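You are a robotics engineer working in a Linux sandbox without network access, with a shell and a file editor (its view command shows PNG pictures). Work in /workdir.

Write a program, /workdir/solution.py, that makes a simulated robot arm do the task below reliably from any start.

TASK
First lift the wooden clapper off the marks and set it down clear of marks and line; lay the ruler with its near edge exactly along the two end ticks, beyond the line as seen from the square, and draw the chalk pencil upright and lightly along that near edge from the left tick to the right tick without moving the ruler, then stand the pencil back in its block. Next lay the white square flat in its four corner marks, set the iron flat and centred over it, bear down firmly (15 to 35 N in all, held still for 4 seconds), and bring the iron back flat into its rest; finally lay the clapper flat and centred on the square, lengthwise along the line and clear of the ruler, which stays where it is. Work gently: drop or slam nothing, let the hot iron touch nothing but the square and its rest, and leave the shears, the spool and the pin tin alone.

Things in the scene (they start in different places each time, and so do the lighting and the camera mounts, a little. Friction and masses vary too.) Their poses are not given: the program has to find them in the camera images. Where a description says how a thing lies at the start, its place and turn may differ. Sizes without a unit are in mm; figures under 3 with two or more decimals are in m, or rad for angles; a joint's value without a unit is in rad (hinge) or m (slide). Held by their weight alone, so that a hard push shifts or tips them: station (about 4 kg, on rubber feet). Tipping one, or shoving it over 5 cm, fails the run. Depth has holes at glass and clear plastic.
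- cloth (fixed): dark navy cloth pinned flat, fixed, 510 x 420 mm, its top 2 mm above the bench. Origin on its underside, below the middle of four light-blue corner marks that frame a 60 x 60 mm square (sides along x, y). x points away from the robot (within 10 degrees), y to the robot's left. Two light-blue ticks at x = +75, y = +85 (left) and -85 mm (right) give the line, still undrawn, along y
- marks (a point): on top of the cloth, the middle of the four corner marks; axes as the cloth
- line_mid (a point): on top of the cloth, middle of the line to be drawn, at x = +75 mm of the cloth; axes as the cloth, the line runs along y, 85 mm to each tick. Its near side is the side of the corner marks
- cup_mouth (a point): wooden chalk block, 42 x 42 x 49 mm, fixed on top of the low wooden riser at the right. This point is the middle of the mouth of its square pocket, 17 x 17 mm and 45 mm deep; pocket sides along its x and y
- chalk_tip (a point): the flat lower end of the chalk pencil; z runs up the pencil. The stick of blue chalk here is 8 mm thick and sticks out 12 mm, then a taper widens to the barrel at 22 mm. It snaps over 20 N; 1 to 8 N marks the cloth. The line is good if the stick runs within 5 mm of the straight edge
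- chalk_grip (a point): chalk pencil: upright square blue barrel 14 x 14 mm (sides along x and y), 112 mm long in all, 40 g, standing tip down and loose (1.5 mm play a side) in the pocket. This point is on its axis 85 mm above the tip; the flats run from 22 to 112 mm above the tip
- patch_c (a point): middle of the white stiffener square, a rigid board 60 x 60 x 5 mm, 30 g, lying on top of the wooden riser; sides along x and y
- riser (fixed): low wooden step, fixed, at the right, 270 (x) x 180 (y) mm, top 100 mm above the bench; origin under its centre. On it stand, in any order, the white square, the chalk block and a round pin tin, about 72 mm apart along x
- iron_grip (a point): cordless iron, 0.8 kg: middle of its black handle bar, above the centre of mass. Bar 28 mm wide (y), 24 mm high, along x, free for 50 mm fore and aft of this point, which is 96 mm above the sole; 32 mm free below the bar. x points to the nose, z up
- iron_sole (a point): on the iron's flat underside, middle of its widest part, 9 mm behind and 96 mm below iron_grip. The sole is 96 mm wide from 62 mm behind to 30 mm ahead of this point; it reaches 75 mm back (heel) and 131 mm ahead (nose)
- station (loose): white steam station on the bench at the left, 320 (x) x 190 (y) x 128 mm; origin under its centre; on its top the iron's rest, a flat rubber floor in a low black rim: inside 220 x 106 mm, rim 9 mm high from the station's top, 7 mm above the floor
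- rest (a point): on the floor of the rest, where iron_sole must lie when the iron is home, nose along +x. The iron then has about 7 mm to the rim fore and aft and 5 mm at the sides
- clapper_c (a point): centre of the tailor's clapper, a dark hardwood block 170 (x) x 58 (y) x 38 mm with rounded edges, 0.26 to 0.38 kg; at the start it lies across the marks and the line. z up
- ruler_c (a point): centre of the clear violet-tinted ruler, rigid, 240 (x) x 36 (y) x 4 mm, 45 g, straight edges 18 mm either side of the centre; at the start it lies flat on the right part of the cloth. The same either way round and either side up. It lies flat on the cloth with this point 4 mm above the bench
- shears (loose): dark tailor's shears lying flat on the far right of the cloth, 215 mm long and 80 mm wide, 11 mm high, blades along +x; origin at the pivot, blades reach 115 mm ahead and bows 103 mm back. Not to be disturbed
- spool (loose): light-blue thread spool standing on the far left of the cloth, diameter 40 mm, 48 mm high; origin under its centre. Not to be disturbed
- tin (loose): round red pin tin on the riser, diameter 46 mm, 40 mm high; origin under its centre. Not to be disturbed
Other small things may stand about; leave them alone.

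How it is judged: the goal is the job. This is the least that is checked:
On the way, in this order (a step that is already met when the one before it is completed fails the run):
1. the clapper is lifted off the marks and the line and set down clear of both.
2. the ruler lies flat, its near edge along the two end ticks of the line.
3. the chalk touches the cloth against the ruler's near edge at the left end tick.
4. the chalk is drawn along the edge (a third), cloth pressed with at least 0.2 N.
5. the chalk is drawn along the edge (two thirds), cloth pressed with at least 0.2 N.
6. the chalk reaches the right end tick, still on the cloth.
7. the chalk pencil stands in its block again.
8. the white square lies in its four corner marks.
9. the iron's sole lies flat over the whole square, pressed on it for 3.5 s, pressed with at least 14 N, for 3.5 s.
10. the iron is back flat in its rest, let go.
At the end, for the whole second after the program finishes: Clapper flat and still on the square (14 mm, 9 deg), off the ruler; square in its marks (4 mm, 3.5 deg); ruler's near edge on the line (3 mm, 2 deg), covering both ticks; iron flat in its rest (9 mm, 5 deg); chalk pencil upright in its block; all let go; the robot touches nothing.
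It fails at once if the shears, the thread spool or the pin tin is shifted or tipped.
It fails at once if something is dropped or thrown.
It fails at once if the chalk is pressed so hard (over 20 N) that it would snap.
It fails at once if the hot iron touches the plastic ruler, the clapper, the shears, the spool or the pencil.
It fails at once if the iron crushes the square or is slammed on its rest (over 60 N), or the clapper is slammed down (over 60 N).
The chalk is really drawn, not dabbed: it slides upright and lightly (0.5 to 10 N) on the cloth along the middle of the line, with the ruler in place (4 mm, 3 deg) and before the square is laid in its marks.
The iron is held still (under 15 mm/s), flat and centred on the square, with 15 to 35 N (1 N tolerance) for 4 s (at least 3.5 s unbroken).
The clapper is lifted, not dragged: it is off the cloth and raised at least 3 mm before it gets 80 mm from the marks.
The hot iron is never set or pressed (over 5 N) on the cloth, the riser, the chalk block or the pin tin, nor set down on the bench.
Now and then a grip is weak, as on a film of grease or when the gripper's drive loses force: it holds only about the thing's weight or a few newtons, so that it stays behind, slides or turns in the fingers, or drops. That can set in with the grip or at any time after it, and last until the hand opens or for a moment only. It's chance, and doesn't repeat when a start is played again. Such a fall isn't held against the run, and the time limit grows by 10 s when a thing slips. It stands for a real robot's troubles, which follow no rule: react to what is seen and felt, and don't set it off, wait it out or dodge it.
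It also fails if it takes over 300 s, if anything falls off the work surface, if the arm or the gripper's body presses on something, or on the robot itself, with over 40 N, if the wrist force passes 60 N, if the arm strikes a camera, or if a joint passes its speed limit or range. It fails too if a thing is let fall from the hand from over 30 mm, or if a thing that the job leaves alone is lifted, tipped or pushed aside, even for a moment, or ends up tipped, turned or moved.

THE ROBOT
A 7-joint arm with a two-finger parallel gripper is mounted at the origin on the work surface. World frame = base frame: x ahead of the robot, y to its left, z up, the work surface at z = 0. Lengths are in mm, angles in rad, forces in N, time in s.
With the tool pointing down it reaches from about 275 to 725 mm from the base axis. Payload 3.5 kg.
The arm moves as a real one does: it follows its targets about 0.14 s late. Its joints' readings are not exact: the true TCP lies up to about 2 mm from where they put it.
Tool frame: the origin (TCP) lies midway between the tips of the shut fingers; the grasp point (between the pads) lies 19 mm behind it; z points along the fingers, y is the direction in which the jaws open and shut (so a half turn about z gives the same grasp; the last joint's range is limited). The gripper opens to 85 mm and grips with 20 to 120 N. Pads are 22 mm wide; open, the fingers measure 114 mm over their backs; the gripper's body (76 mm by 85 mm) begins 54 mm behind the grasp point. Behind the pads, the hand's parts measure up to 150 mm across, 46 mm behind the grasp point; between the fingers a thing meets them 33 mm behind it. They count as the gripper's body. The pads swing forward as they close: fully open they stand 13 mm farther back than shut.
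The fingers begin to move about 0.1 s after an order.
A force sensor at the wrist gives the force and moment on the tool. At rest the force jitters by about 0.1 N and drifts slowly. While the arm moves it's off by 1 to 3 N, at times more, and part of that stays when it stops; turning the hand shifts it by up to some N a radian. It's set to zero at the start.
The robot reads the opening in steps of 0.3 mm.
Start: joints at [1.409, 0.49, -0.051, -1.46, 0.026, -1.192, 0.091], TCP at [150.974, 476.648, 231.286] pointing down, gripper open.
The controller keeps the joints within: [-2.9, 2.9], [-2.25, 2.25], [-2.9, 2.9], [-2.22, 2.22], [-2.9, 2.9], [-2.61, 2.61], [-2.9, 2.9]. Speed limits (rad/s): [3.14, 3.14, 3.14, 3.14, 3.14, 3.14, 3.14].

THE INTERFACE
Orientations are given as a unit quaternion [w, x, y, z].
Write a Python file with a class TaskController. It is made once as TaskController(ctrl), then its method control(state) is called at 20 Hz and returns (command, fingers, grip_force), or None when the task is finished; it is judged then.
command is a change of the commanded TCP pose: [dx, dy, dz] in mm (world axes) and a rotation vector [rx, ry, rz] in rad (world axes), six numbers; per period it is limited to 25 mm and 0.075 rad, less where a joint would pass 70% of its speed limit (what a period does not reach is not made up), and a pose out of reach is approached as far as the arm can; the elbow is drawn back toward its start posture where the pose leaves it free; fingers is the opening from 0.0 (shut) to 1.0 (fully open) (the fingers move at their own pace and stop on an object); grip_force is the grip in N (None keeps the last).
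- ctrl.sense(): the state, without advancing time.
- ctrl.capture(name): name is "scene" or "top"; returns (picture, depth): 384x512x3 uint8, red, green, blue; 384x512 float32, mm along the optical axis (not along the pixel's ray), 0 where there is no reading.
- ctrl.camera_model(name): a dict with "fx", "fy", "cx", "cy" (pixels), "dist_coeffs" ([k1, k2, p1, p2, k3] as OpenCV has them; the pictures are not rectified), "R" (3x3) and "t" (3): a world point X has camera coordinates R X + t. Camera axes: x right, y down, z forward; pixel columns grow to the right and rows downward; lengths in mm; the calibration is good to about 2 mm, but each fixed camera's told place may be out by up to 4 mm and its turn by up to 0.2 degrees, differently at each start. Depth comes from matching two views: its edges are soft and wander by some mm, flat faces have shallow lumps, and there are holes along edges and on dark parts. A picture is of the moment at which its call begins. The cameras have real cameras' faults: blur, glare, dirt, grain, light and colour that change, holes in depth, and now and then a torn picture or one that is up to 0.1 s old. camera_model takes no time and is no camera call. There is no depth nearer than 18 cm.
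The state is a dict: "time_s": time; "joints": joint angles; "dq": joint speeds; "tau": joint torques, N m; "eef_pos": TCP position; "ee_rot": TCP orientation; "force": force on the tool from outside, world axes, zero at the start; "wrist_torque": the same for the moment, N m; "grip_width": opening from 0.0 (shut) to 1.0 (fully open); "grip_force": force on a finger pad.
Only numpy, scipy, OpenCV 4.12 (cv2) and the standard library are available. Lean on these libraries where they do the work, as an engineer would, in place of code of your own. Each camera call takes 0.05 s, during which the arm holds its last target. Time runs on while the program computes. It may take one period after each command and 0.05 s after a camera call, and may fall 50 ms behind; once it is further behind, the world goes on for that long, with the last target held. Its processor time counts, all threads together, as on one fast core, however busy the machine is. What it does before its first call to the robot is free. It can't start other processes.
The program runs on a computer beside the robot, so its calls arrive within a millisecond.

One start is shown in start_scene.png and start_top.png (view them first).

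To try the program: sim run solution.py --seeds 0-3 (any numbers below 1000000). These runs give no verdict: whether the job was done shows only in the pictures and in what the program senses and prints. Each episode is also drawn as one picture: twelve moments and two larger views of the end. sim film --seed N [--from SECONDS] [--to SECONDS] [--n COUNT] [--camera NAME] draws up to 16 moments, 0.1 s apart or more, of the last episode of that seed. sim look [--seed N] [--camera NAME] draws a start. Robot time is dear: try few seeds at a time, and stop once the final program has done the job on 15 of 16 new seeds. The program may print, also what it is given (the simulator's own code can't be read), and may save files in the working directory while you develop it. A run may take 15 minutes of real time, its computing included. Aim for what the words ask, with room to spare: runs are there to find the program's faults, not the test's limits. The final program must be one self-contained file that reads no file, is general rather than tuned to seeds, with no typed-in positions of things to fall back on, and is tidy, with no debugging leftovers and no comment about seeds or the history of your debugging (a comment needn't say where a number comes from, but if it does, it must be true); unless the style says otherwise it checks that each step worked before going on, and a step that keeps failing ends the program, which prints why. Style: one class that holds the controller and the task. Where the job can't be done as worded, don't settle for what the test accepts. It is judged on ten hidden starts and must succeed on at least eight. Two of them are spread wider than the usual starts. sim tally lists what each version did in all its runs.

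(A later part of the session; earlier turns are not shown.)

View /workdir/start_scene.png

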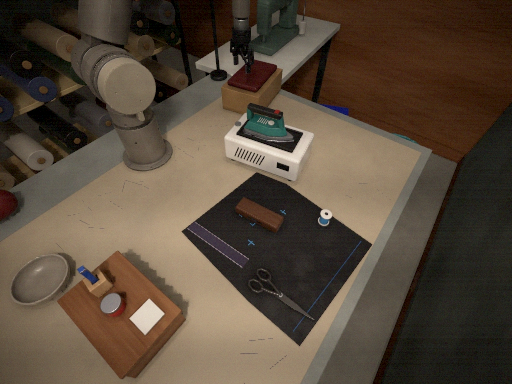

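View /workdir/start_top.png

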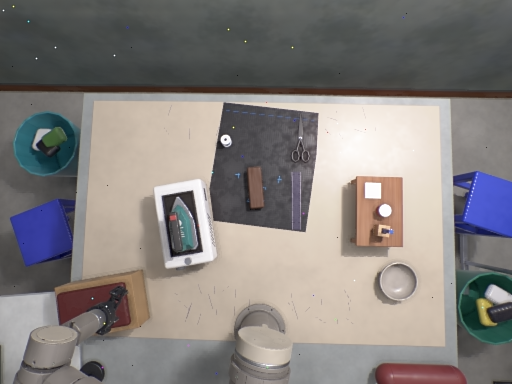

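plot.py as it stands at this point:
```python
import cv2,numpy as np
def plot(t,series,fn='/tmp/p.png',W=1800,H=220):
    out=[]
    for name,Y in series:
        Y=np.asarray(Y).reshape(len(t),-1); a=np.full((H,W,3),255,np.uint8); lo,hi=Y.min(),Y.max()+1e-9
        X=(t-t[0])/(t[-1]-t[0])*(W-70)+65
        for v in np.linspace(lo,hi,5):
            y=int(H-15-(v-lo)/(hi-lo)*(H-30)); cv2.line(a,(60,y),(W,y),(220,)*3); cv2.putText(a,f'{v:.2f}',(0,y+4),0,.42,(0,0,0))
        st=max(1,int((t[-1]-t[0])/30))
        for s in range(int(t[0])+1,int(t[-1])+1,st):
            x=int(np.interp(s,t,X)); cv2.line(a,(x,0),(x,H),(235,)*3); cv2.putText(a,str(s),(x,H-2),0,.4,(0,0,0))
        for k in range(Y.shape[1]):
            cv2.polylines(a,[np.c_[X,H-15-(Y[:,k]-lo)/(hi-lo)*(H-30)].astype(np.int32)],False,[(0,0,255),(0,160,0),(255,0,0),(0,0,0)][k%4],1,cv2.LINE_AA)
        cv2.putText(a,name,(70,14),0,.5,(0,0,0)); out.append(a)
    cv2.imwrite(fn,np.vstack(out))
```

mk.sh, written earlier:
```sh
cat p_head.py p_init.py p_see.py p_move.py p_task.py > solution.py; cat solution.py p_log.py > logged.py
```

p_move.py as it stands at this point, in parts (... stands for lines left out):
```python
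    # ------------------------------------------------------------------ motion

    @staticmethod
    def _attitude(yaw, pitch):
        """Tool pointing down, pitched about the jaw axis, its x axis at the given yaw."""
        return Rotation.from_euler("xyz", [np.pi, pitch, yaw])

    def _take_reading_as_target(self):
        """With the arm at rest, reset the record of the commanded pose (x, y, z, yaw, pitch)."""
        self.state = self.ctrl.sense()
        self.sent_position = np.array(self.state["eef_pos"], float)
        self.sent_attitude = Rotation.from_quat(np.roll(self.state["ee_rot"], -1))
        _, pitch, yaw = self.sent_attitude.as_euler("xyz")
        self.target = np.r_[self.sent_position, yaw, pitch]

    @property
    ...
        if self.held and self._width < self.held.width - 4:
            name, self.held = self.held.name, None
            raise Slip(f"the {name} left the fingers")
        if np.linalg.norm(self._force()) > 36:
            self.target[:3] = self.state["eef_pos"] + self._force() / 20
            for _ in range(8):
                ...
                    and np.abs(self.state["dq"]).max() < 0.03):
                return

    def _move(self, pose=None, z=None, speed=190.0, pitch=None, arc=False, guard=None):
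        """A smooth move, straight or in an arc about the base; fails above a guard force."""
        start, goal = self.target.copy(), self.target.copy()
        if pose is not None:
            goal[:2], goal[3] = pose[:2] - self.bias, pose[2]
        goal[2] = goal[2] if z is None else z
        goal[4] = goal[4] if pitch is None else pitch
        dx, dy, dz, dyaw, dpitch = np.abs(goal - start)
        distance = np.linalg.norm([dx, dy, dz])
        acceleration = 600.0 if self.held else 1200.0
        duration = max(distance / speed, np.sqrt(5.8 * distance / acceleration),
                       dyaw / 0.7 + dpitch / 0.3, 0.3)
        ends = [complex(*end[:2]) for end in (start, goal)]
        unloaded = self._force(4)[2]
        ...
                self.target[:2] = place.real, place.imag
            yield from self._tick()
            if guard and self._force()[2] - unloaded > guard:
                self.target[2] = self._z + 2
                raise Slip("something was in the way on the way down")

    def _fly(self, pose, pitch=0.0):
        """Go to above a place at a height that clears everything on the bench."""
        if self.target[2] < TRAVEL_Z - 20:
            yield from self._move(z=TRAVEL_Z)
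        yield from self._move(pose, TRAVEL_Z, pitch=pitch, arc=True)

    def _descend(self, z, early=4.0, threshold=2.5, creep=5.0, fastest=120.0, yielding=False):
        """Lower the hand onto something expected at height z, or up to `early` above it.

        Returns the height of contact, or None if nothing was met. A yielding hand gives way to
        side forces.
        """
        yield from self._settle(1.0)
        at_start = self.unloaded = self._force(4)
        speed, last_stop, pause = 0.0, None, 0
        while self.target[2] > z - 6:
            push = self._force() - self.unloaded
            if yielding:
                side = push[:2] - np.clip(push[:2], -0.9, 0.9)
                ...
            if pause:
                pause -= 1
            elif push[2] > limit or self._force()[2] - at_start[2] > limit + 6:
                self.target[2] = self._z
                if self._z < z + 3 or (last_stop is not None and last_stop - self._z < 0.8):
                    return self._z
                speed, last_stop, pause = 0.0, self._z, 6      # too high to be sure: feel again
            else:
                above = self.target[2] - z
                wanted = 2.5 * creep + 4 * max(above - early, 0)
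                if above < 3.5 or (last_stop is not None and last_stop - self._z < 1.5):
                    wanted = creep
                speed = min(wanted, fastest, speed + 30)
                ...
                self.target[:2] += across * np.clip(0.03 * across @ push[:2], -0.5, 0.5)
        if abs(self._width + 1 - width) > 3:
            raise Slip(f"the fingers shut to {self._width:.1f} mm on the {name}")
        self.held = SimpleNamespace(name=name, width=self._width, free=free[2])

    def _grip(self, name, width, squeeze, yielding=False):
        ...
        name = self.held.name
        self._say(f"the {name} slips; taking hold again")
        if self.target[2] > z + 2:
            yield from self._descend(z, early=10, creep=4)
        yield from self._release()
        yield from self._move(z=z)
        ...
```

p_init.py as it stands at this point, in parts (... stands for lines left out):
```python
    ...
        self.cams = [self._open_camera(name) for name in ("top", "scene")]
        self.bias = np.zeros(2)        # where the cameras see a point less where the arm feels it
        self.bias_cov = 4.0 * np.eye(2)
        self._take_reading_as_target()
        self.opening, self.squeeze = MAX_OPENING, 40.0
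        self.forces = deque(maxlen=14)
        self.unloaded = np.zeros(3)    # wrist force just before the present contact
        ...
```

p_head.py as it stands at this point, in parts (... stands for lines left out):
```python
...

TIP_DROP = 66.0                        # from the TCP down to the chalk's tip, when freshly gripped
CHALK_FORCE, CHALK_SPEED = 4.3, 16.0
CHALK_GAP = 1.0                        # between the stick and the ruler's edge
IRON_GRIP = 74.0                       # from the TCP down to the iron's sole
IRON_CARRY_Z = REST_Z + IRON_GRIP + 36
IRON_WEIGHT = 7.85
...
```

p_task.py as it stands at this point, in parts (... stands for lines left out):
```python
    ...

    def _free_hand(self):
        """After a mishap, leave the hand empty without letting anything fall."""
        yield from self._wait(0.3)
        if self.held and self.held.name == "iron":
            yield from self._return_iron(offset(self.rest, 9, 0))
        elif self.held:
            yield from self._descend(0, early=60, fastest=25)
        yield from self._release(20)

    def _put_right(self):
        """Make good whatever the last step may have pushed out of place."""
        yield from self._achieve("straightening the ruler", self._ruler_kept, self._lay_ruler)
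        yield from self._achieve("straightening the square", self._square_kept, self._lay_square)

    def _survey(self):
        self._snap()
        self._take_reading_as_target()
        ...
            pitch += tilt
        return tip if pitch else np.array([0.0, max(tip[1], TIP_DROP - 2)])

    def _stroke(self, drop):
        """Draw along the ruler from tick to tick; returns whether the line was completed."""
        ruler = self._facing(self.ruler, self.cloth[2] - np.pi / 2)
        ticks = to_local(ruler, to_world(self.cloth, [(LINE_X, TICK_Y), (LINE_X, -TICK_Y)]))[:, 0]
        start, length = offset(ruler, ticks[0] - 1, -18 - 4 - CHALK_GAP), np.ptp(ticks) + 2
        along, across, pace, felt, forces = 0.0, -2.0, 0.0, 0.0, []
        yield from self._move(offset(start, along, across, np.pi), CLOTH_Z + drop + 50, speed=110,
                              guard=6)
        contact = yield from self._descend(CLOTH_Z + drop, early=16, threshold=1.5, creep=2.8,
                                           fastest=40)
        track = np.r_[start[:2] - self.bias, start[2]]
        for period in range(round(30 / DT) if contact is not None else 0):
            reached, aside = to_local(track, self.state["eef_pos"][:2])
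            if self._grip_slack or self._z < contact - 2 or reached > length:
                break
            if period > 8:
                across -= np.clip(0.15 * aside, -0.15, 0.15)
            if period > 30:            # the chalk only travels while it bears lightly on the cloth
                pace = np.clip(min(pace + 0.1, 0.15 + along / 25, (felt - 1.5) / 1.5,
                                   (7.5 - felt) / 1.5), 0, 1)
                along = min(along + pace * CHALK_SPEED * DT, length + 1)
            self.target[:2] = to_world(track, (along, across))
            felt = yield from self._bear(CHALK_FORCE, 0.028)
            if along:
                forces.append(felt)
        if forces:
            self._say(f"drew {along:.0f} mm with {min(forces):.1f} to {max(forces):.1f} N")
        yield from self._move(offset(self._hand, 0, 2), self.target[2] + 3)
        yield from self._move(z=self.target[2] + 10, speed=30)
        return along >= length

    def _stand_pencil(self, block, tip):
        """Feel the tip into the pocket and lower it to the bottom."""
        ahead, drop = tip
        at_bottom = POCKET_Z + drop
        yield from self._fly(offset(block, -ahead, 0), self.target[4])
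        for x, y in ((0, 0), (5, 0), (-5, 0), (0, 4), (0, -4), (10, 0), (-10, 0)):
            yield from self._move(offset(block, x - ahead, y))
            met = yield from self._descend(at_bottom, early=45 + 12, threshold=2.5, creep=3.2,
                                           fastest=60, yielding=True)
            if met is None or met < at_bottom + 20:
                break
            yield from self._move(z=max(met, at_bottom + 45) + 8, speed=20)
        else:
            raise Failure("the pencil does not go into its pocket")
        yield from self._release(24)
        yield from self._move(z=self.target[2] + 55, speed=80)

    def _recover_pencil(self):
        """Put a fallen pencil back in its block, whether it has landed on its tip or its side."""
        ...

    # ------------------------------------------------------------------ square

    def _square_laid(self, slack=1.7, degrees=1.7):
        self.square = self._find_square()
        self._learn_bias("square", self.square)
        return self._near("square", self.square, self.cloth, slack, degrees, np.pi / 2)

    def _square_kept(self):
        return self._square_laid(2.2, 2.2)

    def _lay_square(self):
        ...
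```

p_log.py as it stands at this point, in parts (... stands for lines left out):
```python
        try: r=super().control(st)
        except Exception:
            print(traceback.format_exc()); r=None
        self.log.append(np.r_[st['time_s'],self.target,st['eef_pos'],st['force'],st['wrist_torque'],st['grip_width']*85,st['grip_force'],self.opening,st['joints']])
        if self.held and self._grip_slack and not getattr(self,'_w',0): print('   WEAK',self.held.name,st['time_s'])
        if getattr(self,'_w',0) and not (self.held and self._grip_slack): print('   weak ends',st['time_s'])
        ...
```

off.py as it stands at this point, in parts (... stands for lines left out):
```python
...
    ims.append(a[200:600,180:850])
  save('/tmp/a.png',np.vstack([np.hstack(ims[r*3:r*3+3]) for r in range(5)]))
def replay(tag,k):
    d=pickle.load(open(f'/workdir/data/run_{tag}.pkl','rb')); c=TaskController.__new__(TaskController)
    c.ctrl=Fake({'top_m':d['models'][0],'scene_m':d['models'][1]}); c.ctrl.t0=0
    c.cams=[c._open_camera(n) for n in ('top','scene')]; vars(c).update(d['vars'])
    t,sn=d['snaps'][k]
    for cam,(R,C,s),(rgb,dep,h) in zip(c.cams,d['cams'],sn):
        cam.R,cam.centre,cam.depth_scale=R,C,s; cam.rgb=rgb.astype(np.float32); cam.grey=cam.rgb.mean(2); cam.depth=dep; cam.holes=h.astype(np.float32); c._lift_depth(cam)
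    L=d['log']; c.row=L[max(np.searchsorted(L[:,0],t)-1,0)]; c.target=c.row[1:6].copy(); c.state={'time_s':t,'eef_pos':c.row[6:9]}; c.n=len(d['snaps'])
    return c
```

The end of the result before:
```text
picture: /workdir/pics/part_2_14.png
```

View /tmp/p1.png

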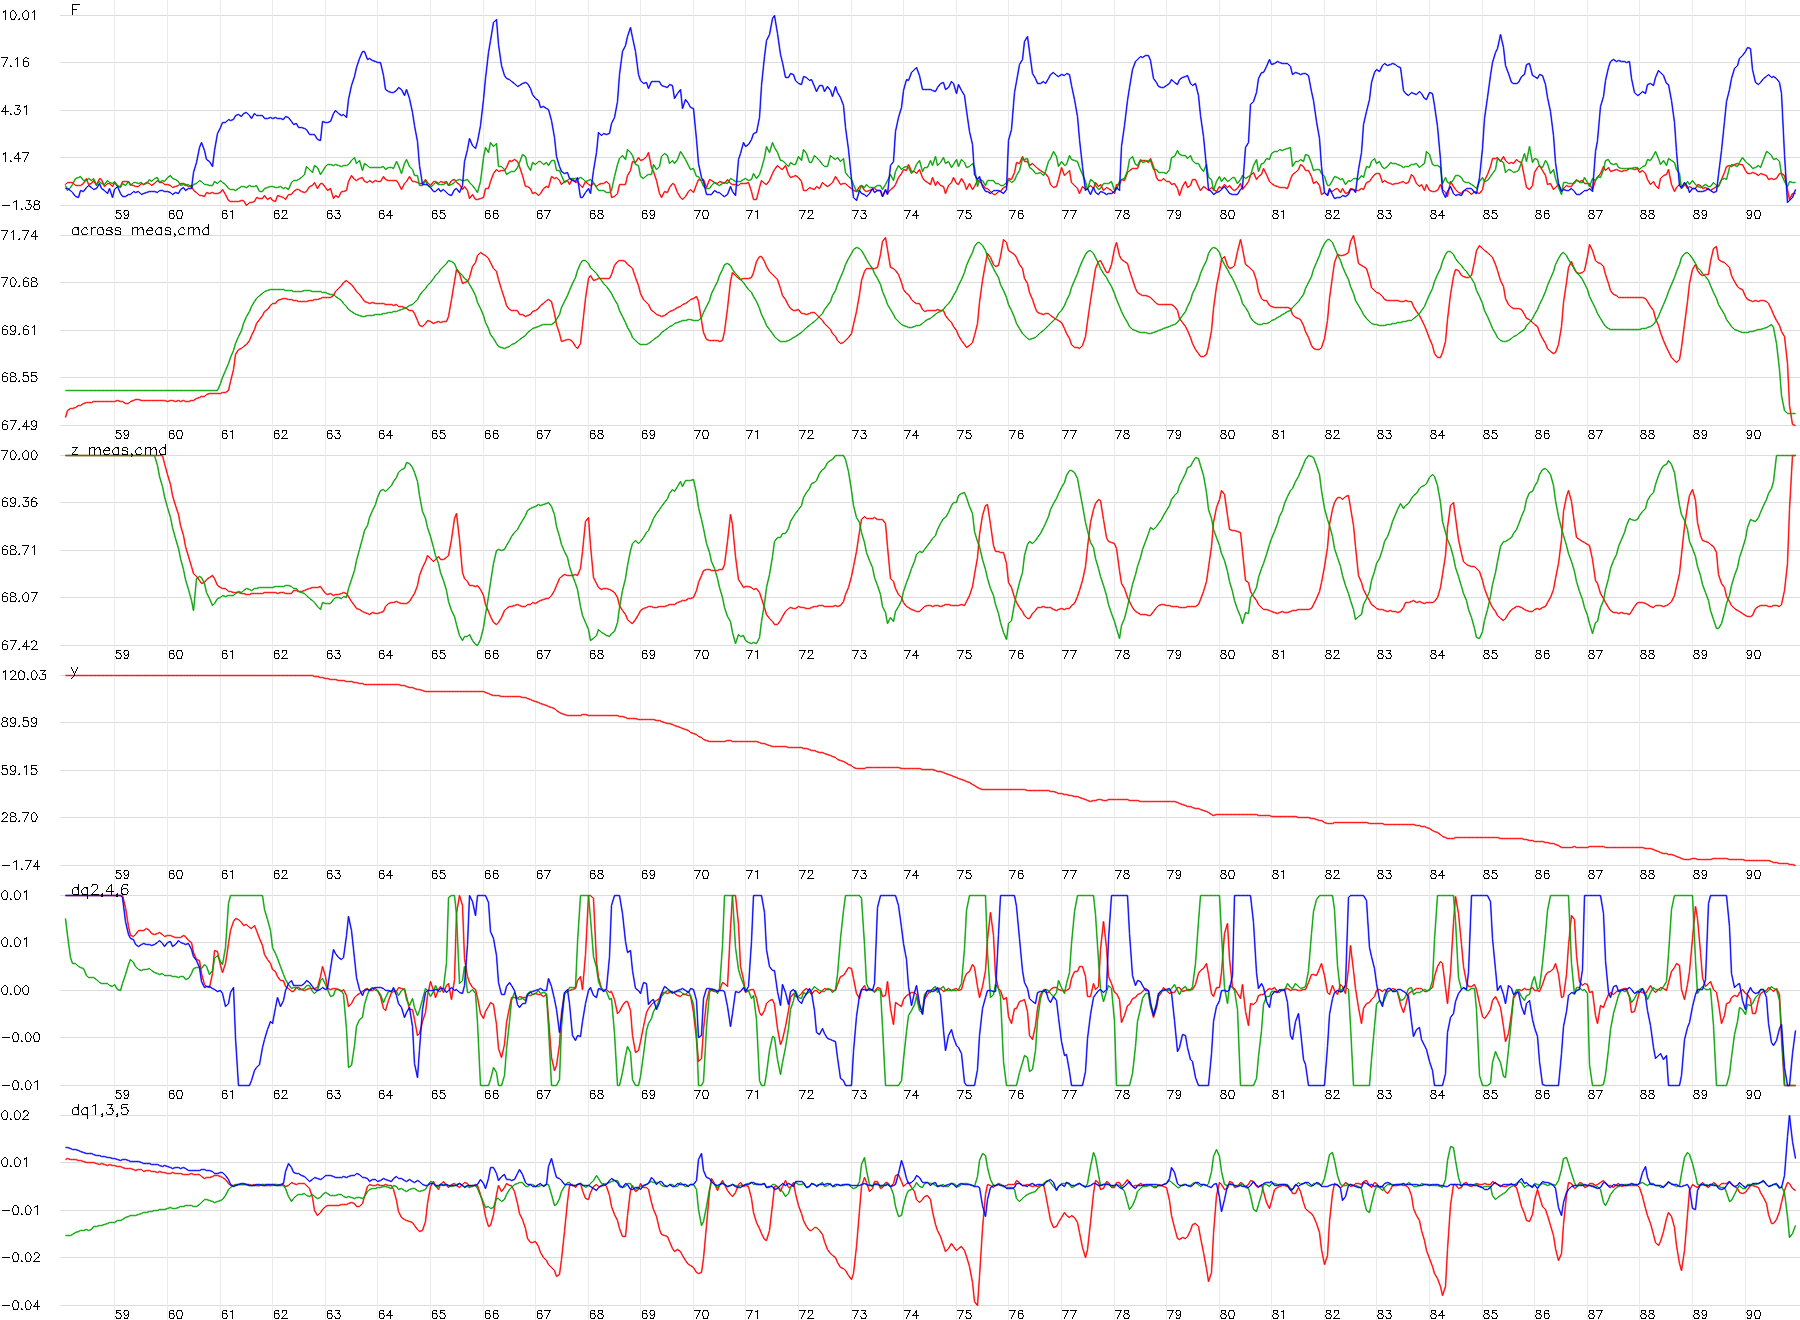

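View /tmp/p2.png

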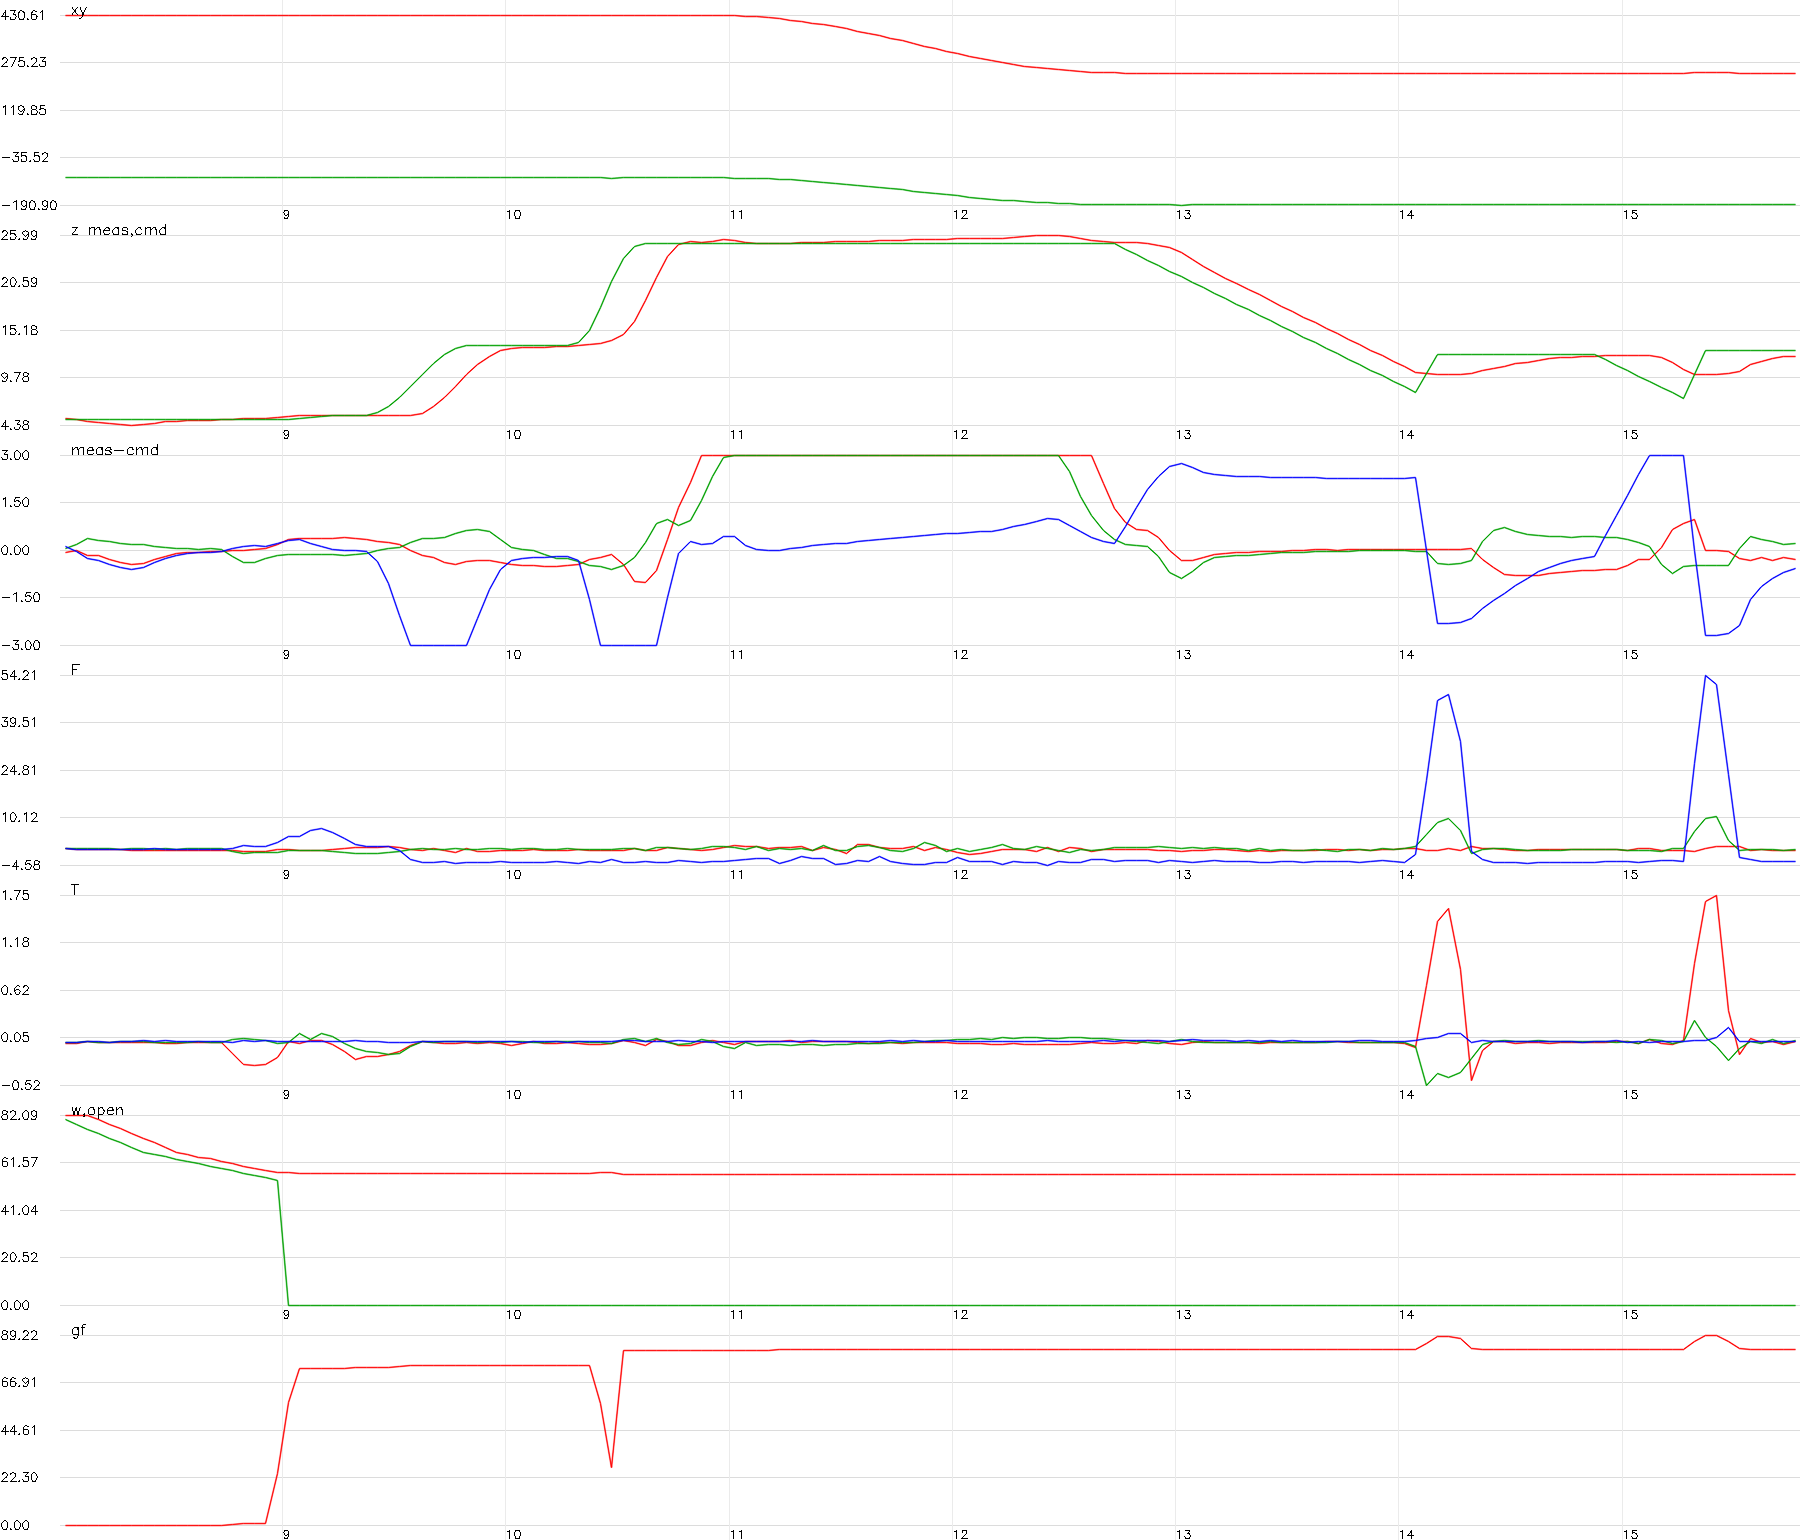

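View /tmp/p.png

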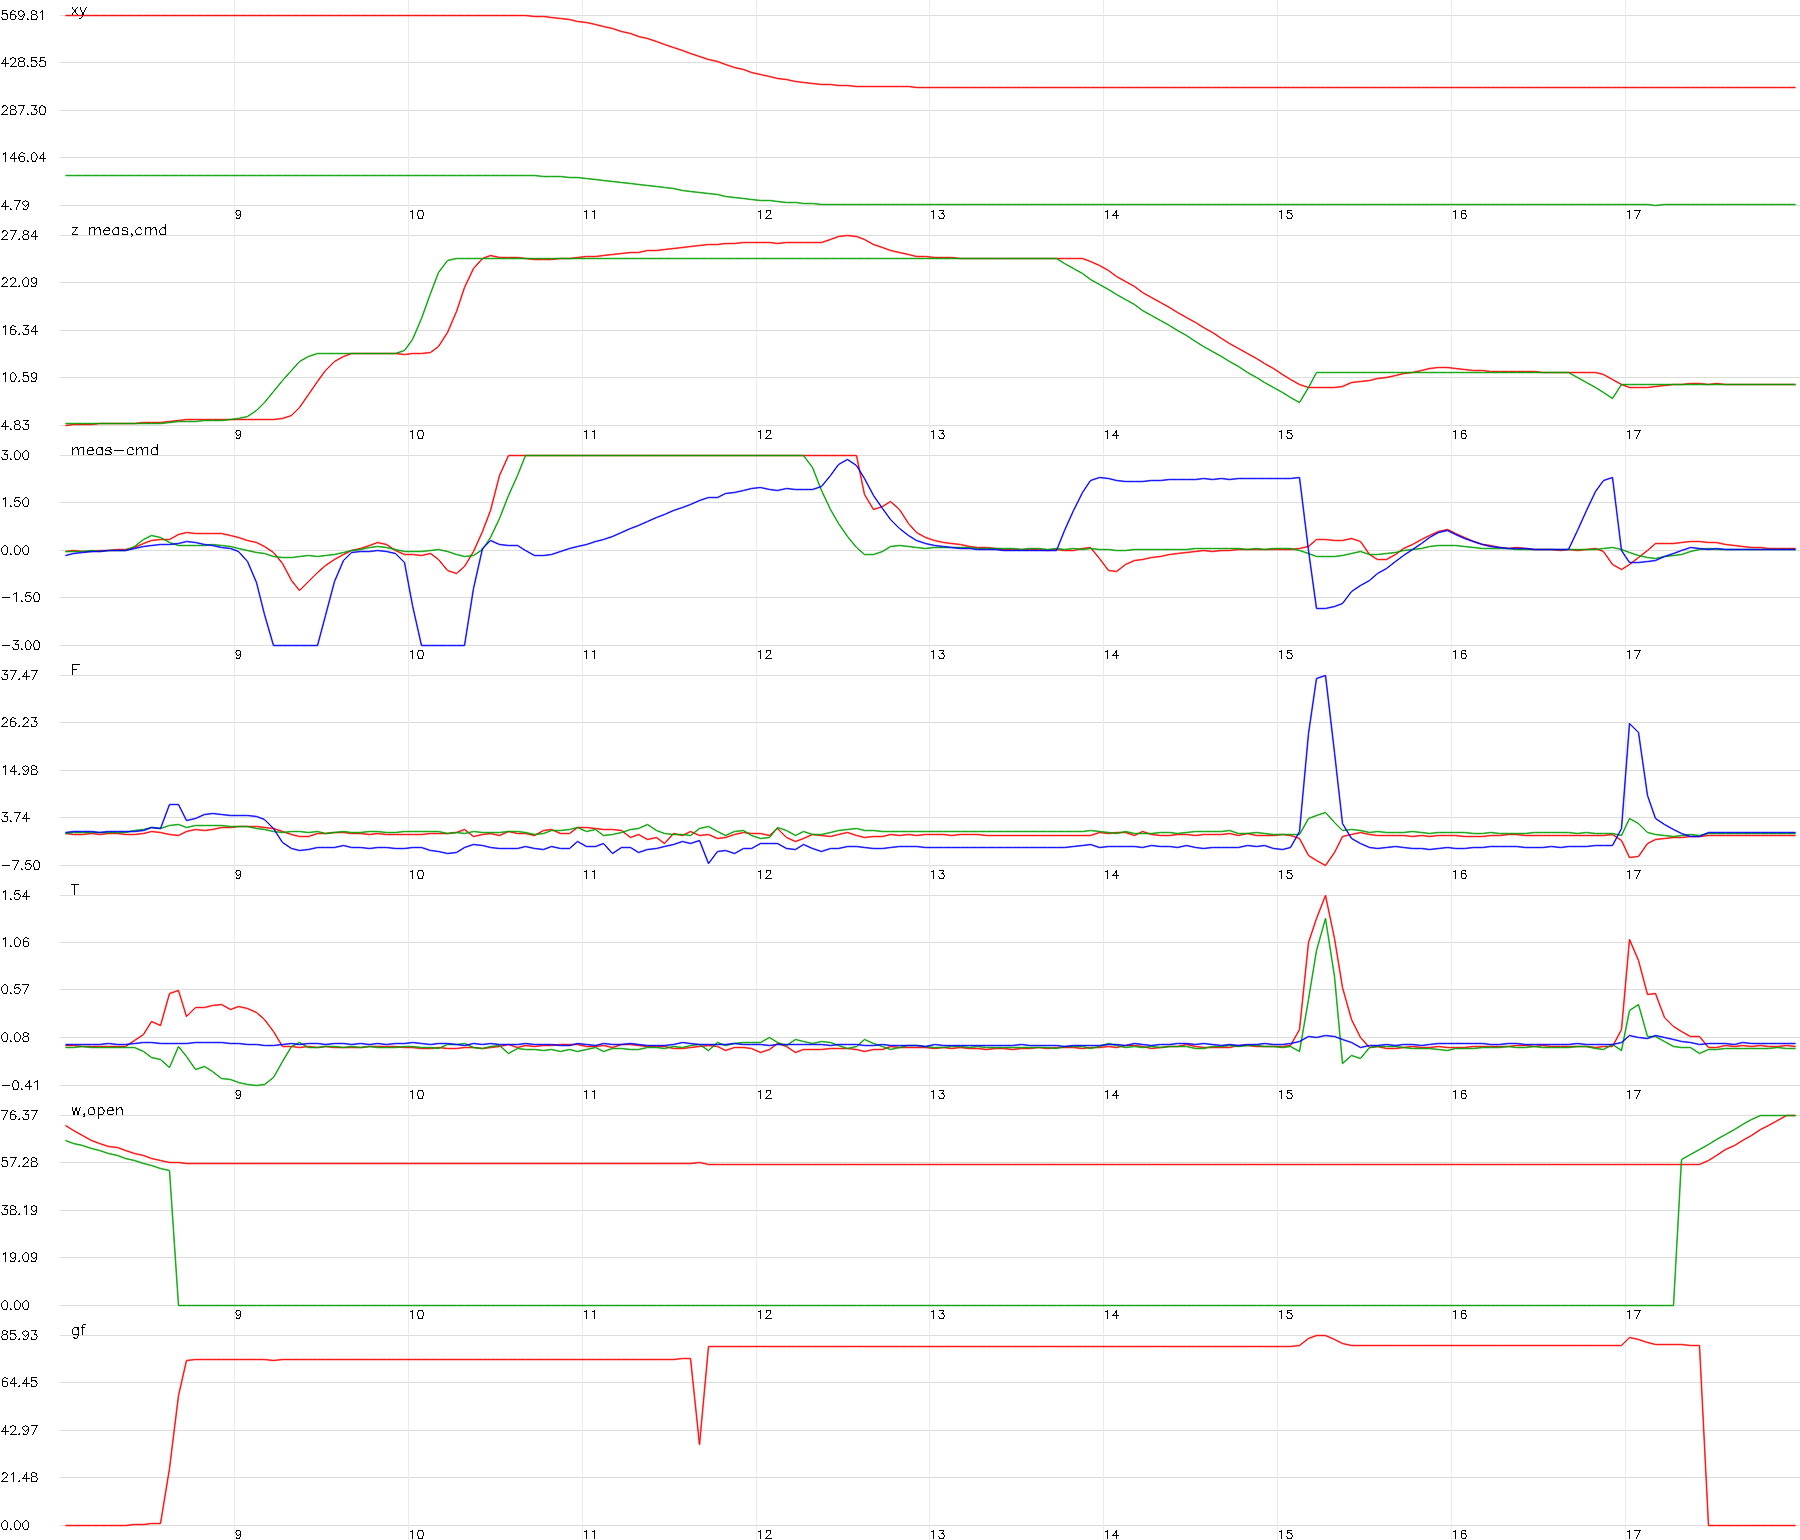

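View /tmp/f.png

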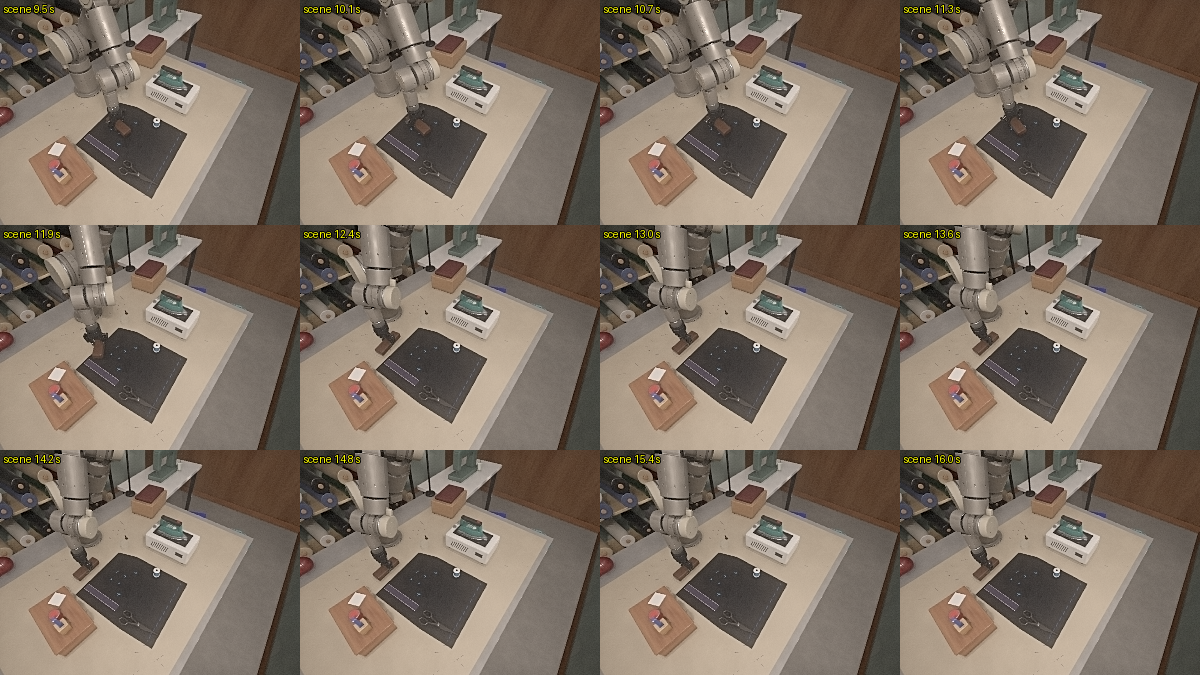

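```bash
cd /workdir; python3 - <<'E'
import pickle,numpy as np
from scipy.optimize import least_squares
from scipy.spatial.transform import Rotation as R
L=pickle.load(open('data/run_19010.pkl','rb'))['log'][::10]; q=L[:,18:25]
def fk(p):
    M=R.from_euler('ZY',q[:,:2]); x=M.apply([0,0,p[1]])+[0,0,p[0]]
    M=M*R.from_euler('ZY',q[:,2:4]*[1,-1]); x+=M.apply([0,0,p[2]])
    M=M*R.from_euler('ZY',q[:,4:6]*[1,-1]); return x+M.apply([0,0,p[3]])
f=least_squares(lambda p:(fk(p)-L[:,6:9]).ravel(),[340,400,400,300]); print(f.x,np.abs(f.fun).mean())

s=open('p_move.py').read()
s=s.replace('''def _attitude(yaw, pitch):
        """Tool pointing down, pitched about the jaw axis, its x axis at the given yaw."""
        return Rotation.from_euler("xyz", [np.pi, pitch, yaw])''','''def _attitude(yaw, pitch, roll):
        """Tool pointing down with its x axis at the given yaw; pitch is about the jaw axis."""
        return Rotation.from_euler("xyz", [np.pi + roll, pitch, yaw])''')
s=s.replace('''commanded pose (x, y, z, yaw, pitch)."""''','''commanded pose."""''')
s=s.replace('''        _, pitch, yaw = self.sent_attitude.as_euler("xyz")
        self.target = np.r_[self.sent_position, yaw, pitch]''','''        roll, pitch, yaw = self.sent_attitude.as_euler("xyz")
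        self.target = np.r_[self.sent_position, yaw, pitch, wrap(roll - np.pi)]''')
s=s.replace("pitch=None, arc=False, guard=None):","pitch=None, roll=None, arc=False, guard=None):")
s=s.replace('''        goal[2] = goal[2] if z is None else z
        goal[4] = goal[4] if pitch is None else pitch
        dx, dy, dz, dyaw, dpitch = np.abs(goal - start)
''','''        for index, value in ((2, z), (4, pitch), (5, roll)):
            goal[index] = goal[index] if value is None else value
        dx, dy, dz, dyaw, dpitch, droll = np.abs(goal - start)
''').replace("dpitch / 0.3, 0.3)","(dpitch + droll) / 0.3, 0.3)").replace("pitch=pitch, arc=True","pitch=pitch, roll=0.0, arc=True")
s=s.replace('''        if np.linalg.norm(self._force()) > 36:''','''        if self.held and abs(self.state["grip_force"] - self.held.pad_force) > 4:
            self.held.shifted = True
        if np.linalg.norm(self._force()) > 40:''')
s=s.replace("SimpleNamespace(name=name, width=self._width, free=free[2])","SimpleNamespace(name=name, width=self._width, free=free[2],\n                                    pad_force=self.state[\"grip_force\"], shifted=False)")
s=s.replace('''        Returns the height of contact, or None if nothing was met. A yielding hand gives way to
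        side forces.''','''        Returns the height of contact, or None if nothing was met. A yielding hand gives way to
        side forces. If the load may have shifted in the fingers, it creeps from higher up.''')
s=s.replace('''        speed, last_stop, pause = 0.0, None, 0
''','''        speed, last_stop, pause = 0.0, None, 0
        wary = bool(self.held and self.held.shifted)
''').replace("wanted = 2.5 * creep + 4 * max(above - early, 0)","wanted = (1.2 if wary else 2.0) * creep + 4 * max(above - early, 0)")
s=s.replace("                self.target[2] = self._z\n                if self._z < z + 3","                self.target[2] = self._z + np.clip((push[2] - threshold) / 30, 0, 1)\n                if self._z < z + 3")
s=s.replace("threshold=2.5, creep=5.0","threshold=2.5, creep=4.0").replace("if above < 3.5 or","if above < 3 or").replace("early=10, creep=4)","early=10)")
open('p_move.py','w').write(s)

s=open('p_init.py').read()
s=s.replace("        self._take_reading_as_target()\n","        self._take_reading_as_target()  # target: x, y, z, yaw, pitch and roll of the tool\n")
open('p_init.py','w').write(s)
s=open('p_head.py').read()
s=s.replace("4.3, 16.0","4.3, 18.0").replace("CHALK_GAP = 1.0 ","CHALK_GAP = 1.2 ").replace("IRON_GRIP = ","""WRIST_CREEP = 1.5                      # mm/s outward, kept up while drawing
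WRIST_HEIGHT = 400.0                   # from the chalk's tip up to the wrist
MAX_LEAN = 4 * DEG
IRON_GRIP = """)
open('p_head.py','w').write(s)

s=open('p_task.py').read()
a=s.index("    def _stroke"); b=s.index("    def _stand_pencil")
s=s[:a]+'''    def _stroke(self, drop):
        """Draw along the ruler from tick to tick; returns whether the line was completed.

        Shoulder and elbow stick and jerk when they stand still or turn back, which upsets so light
        a force. The pencil's lean therefore changes slowly, by just enough to keep the wrist
        moving outward.
        """
        ruler = self._facing(self.ruler, self.cloth[2] - np.pi / 2)
        ticks = to_local(ruler, to_world(self.cloth, [(LINE_X, TICK_Y), (LINE_X, -TICK_Y)]))[:, 0]
        start, length = offset(ruler, ticks[0] - 1, -18 - 4 - CHALK_GAP), np.ptp(ticks) + 2
        track = np.r_[start[:2] - self.bias, start[2]]

        def leaning(along, step):
            before, after = (np.linalg.norm(to_world(track, (s, 0))) for s in (along - step, along))
            return max(WRIST_CREEP * DT - (after - before), 0) / WRIST_HEIGHT

        stride = CHALK_SPEED * DT
        sweep = sum(leaning(s, stride) for s in np.arange(0, length, stride)) + 35 * leaning(0, 0)
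        lean = -min(sweep / 2, MAX_LEAN)
        along, across, pace, felt, forces = 0.0, -2.0, 0.0, 0.0, []
        yield from self._move(offset(start, 0, across + drop * lean, np.pi), CLOTH_Z + drop + 50,
                              speed=110, roll=lean, guard=6)
        contact = yield from self._descend(CLOTH_Z + drop, early=12, threshold=1.5, creep=3.0,
                                           fastest=40)
        for period in range(round(20 / DT) if contact is not None else 0):
            reached, aside = to_local(track, self.state["eef_pos"][:2])
            if self._grip_slack or self._z < contact - 2 or reached > length:
                break
            if period < 25:
                across += 2.0 / 25
            else:                      # the chalk only travels while it bears on the cloth
                across -= 0.02 * (aside - (contact - CLOTH_Z) * lean)
                pace = np.clip(min(pace + 0.07, felt - 0.8), 0, 1)
            along = min(along + pace * stride, length + 2)
            lean = min(lean + leaning(along, pace * stride), MAX_LEAN)
            self.target[:2] = to_world(track, (along, across + (contact - CLOTH_Z) * lean))
            self.target[5] = lean
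            felt = yield from self._bear(CHALK_FORCE, 0.02)
            if along:
                forces.append(felt)
        if forces:
            self._say(f"drew {min(along, length):.0f} mm with {min(forces):.1f} to "
                      f"{max(forces):.1f} N")
        yield from self._move(offset(self._hand, 0, 2), self.target[2] + 3)
        yield from self._move(z=self.target[2] + 10, speed=30)
        return along >= length

'''+s[b:]
s=s.replace('''        yield from self._wait(0.3)
        if self.held and self.held.name == "iron":
            yield from self._return_iron(offset(self.rest, 9, 0))
        elif self.held:
            yield from self._descend(0, early=60, fastest=25)
        yield from self._release(20)
''','''        try:
            yield from self._wait(0.3)
            if self.held and self.held.name == "iron":
                yield from self._return_iron(offset(self.rest, 9, 0))
            elif self.held and self.held.name == "pencil":
                tip = yield from self._inspect_pencil()
                yield from self._stand_pencil(offset(self.pocket, 0, 0, np.pi / 2), tip)
            elif self.held:
                yield from self._descend(-5, early=TRAVEL_Z)
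        except Slip as slip:
            self._say(slip)
        yield from self._release(20)
''')
s=s.replace("early=45 + 12, threshold=2.5, creep=3.2","early=45 + 10, threshold=2.5, creep=4.0")
s=s.replace("slack=1.7, degrees=1.7","slack=1.9, degrees=1.8").replace("self._square_laid(2.2, 2.2)","self._square_laid(2.4, 2.3)")
open('p_task.py','w').write(s)
s=open('p_log.py').read().replace("self.target,st","self.target[:5],st").replace("self.opening,st['joints']]","self.opening,st['joints'],self.target[5]]"); open('p_log.py','w').write(s)
s=open('off.py').read().replace("c.target=c.row[1:6].copy()","c.target=np.r_[c.row[1:6],0]"); open('off.py','w').write(s)
E
sh mk.sh; cat > p_exp.py <<'E'

_B3=TaskController
class TaskController(_B3):
    def _job(self):
        yield from self._move(z=TRAVEL_Z); yield from self._wait(.8); self._survey()
        yield from self._take_pencil(self.pocket,POCKET_Z)
        self.ruler=offset(self.cloth,135,0,np.pi/2)
        yield from self._fly(offset(self.cloth,75,0,np.pi/2))
        yield from self._stroke(66)
E
cat logged.py p_exp.py > exp.py; sim run exp.py --seeds 0,6,9,10 | tee /tmp/o | grep -v drawn
cat > pd.py <<'E'
import pickle,sys; from plot import *
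S=[]
for tag in sys.argv[1:]:
    d=pickle.load(open(f'data/run_{tag}.pkl','rb')); L=d['log']; c=d['vars']['cloth']
    k=np.where((L[:,15]<15)&(L[:,8]<75)&(L[:,8]>60)&(L[:,11]>2))[0][0]-10; L=L[k:k+260]; L=np.vstack([L]+[L[-1:]]*(260-len(L)))
    n=np.array([np.cos(c[2]),np.sin(c[2])]); a=(L[:,6:8]-c[:2])@n-66*np.r_[L[:4,-1],L[:-4,-1]]
    S+=[(f'{tag} F, lean',np.c_[L[:,11],L[:,-1]*57.3]),('across',np.clip(a-np.median(a),-1,1))]
plot(np.arange(260)*.05,S,H=180)
E
python3 pd.py $(grep LOG /tmp/o | awk '{print $2}')
```

View /tmp/p.png

```text
[384.65156268 386.69128085 337.86139235 362.92834236] 29.597135479292266
seed 0: ran (35.83 s, 0.42 s of it while the program computed)
  peaks (forces smoothed over 0.04 s; joint_speed as a share of its limit): {'wrist_N': 4.9, 'joint_speed': 0.25}
  printed:
    [ 10.7 s] the grip on the pencil is slack
    [ 33.9 s] drew 172 mm with 3.2 to 5.1 N
    LOG 6502 bias [0. 0.] [('pen', -0.4)]
seed 6: ran (34.53 s, 0.38 s of it while the program computed)
  peaks (forces smoothed over 0.04 s; joint_speed as a share of its limit): {'wrist_N': 5.09, 'joint_speed': 0.26}
  printed:
    [ 32.6 s] drew 172 mm with 3.2 to 5.2 N
    LOG 5413 bias [0. 0.] [('pen', -0.9)]
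seed 9: ran (32.98 s, 0.38 s of it while the program computed)
  peaks (forces smoothed over 0.04 s; joint_speed as a share of its limit): {'wrist_N': 4.7, 'joint_speed': 0.3}
  printed:
    [ 31.0 s] drew 172 mm with 3.4 to 5.0 N
    LOG 24722 bias [0. 0.] [('pen', 0.5)]
seed 10: ran (33.57 s, 0.38 s of it while the program computed)
  peaks (forces smoothed over 0.04 s; joint_speed as a share of its limit): {'wrist_N': 4.63, 'joint_speed': 0.25}
  printed:
    [ 31.6 s] drew 172 mm with 3.4 to 5.2 N
    LOG 14985 bias [0. 0.] [('pen', -0.2)]
4 run
```

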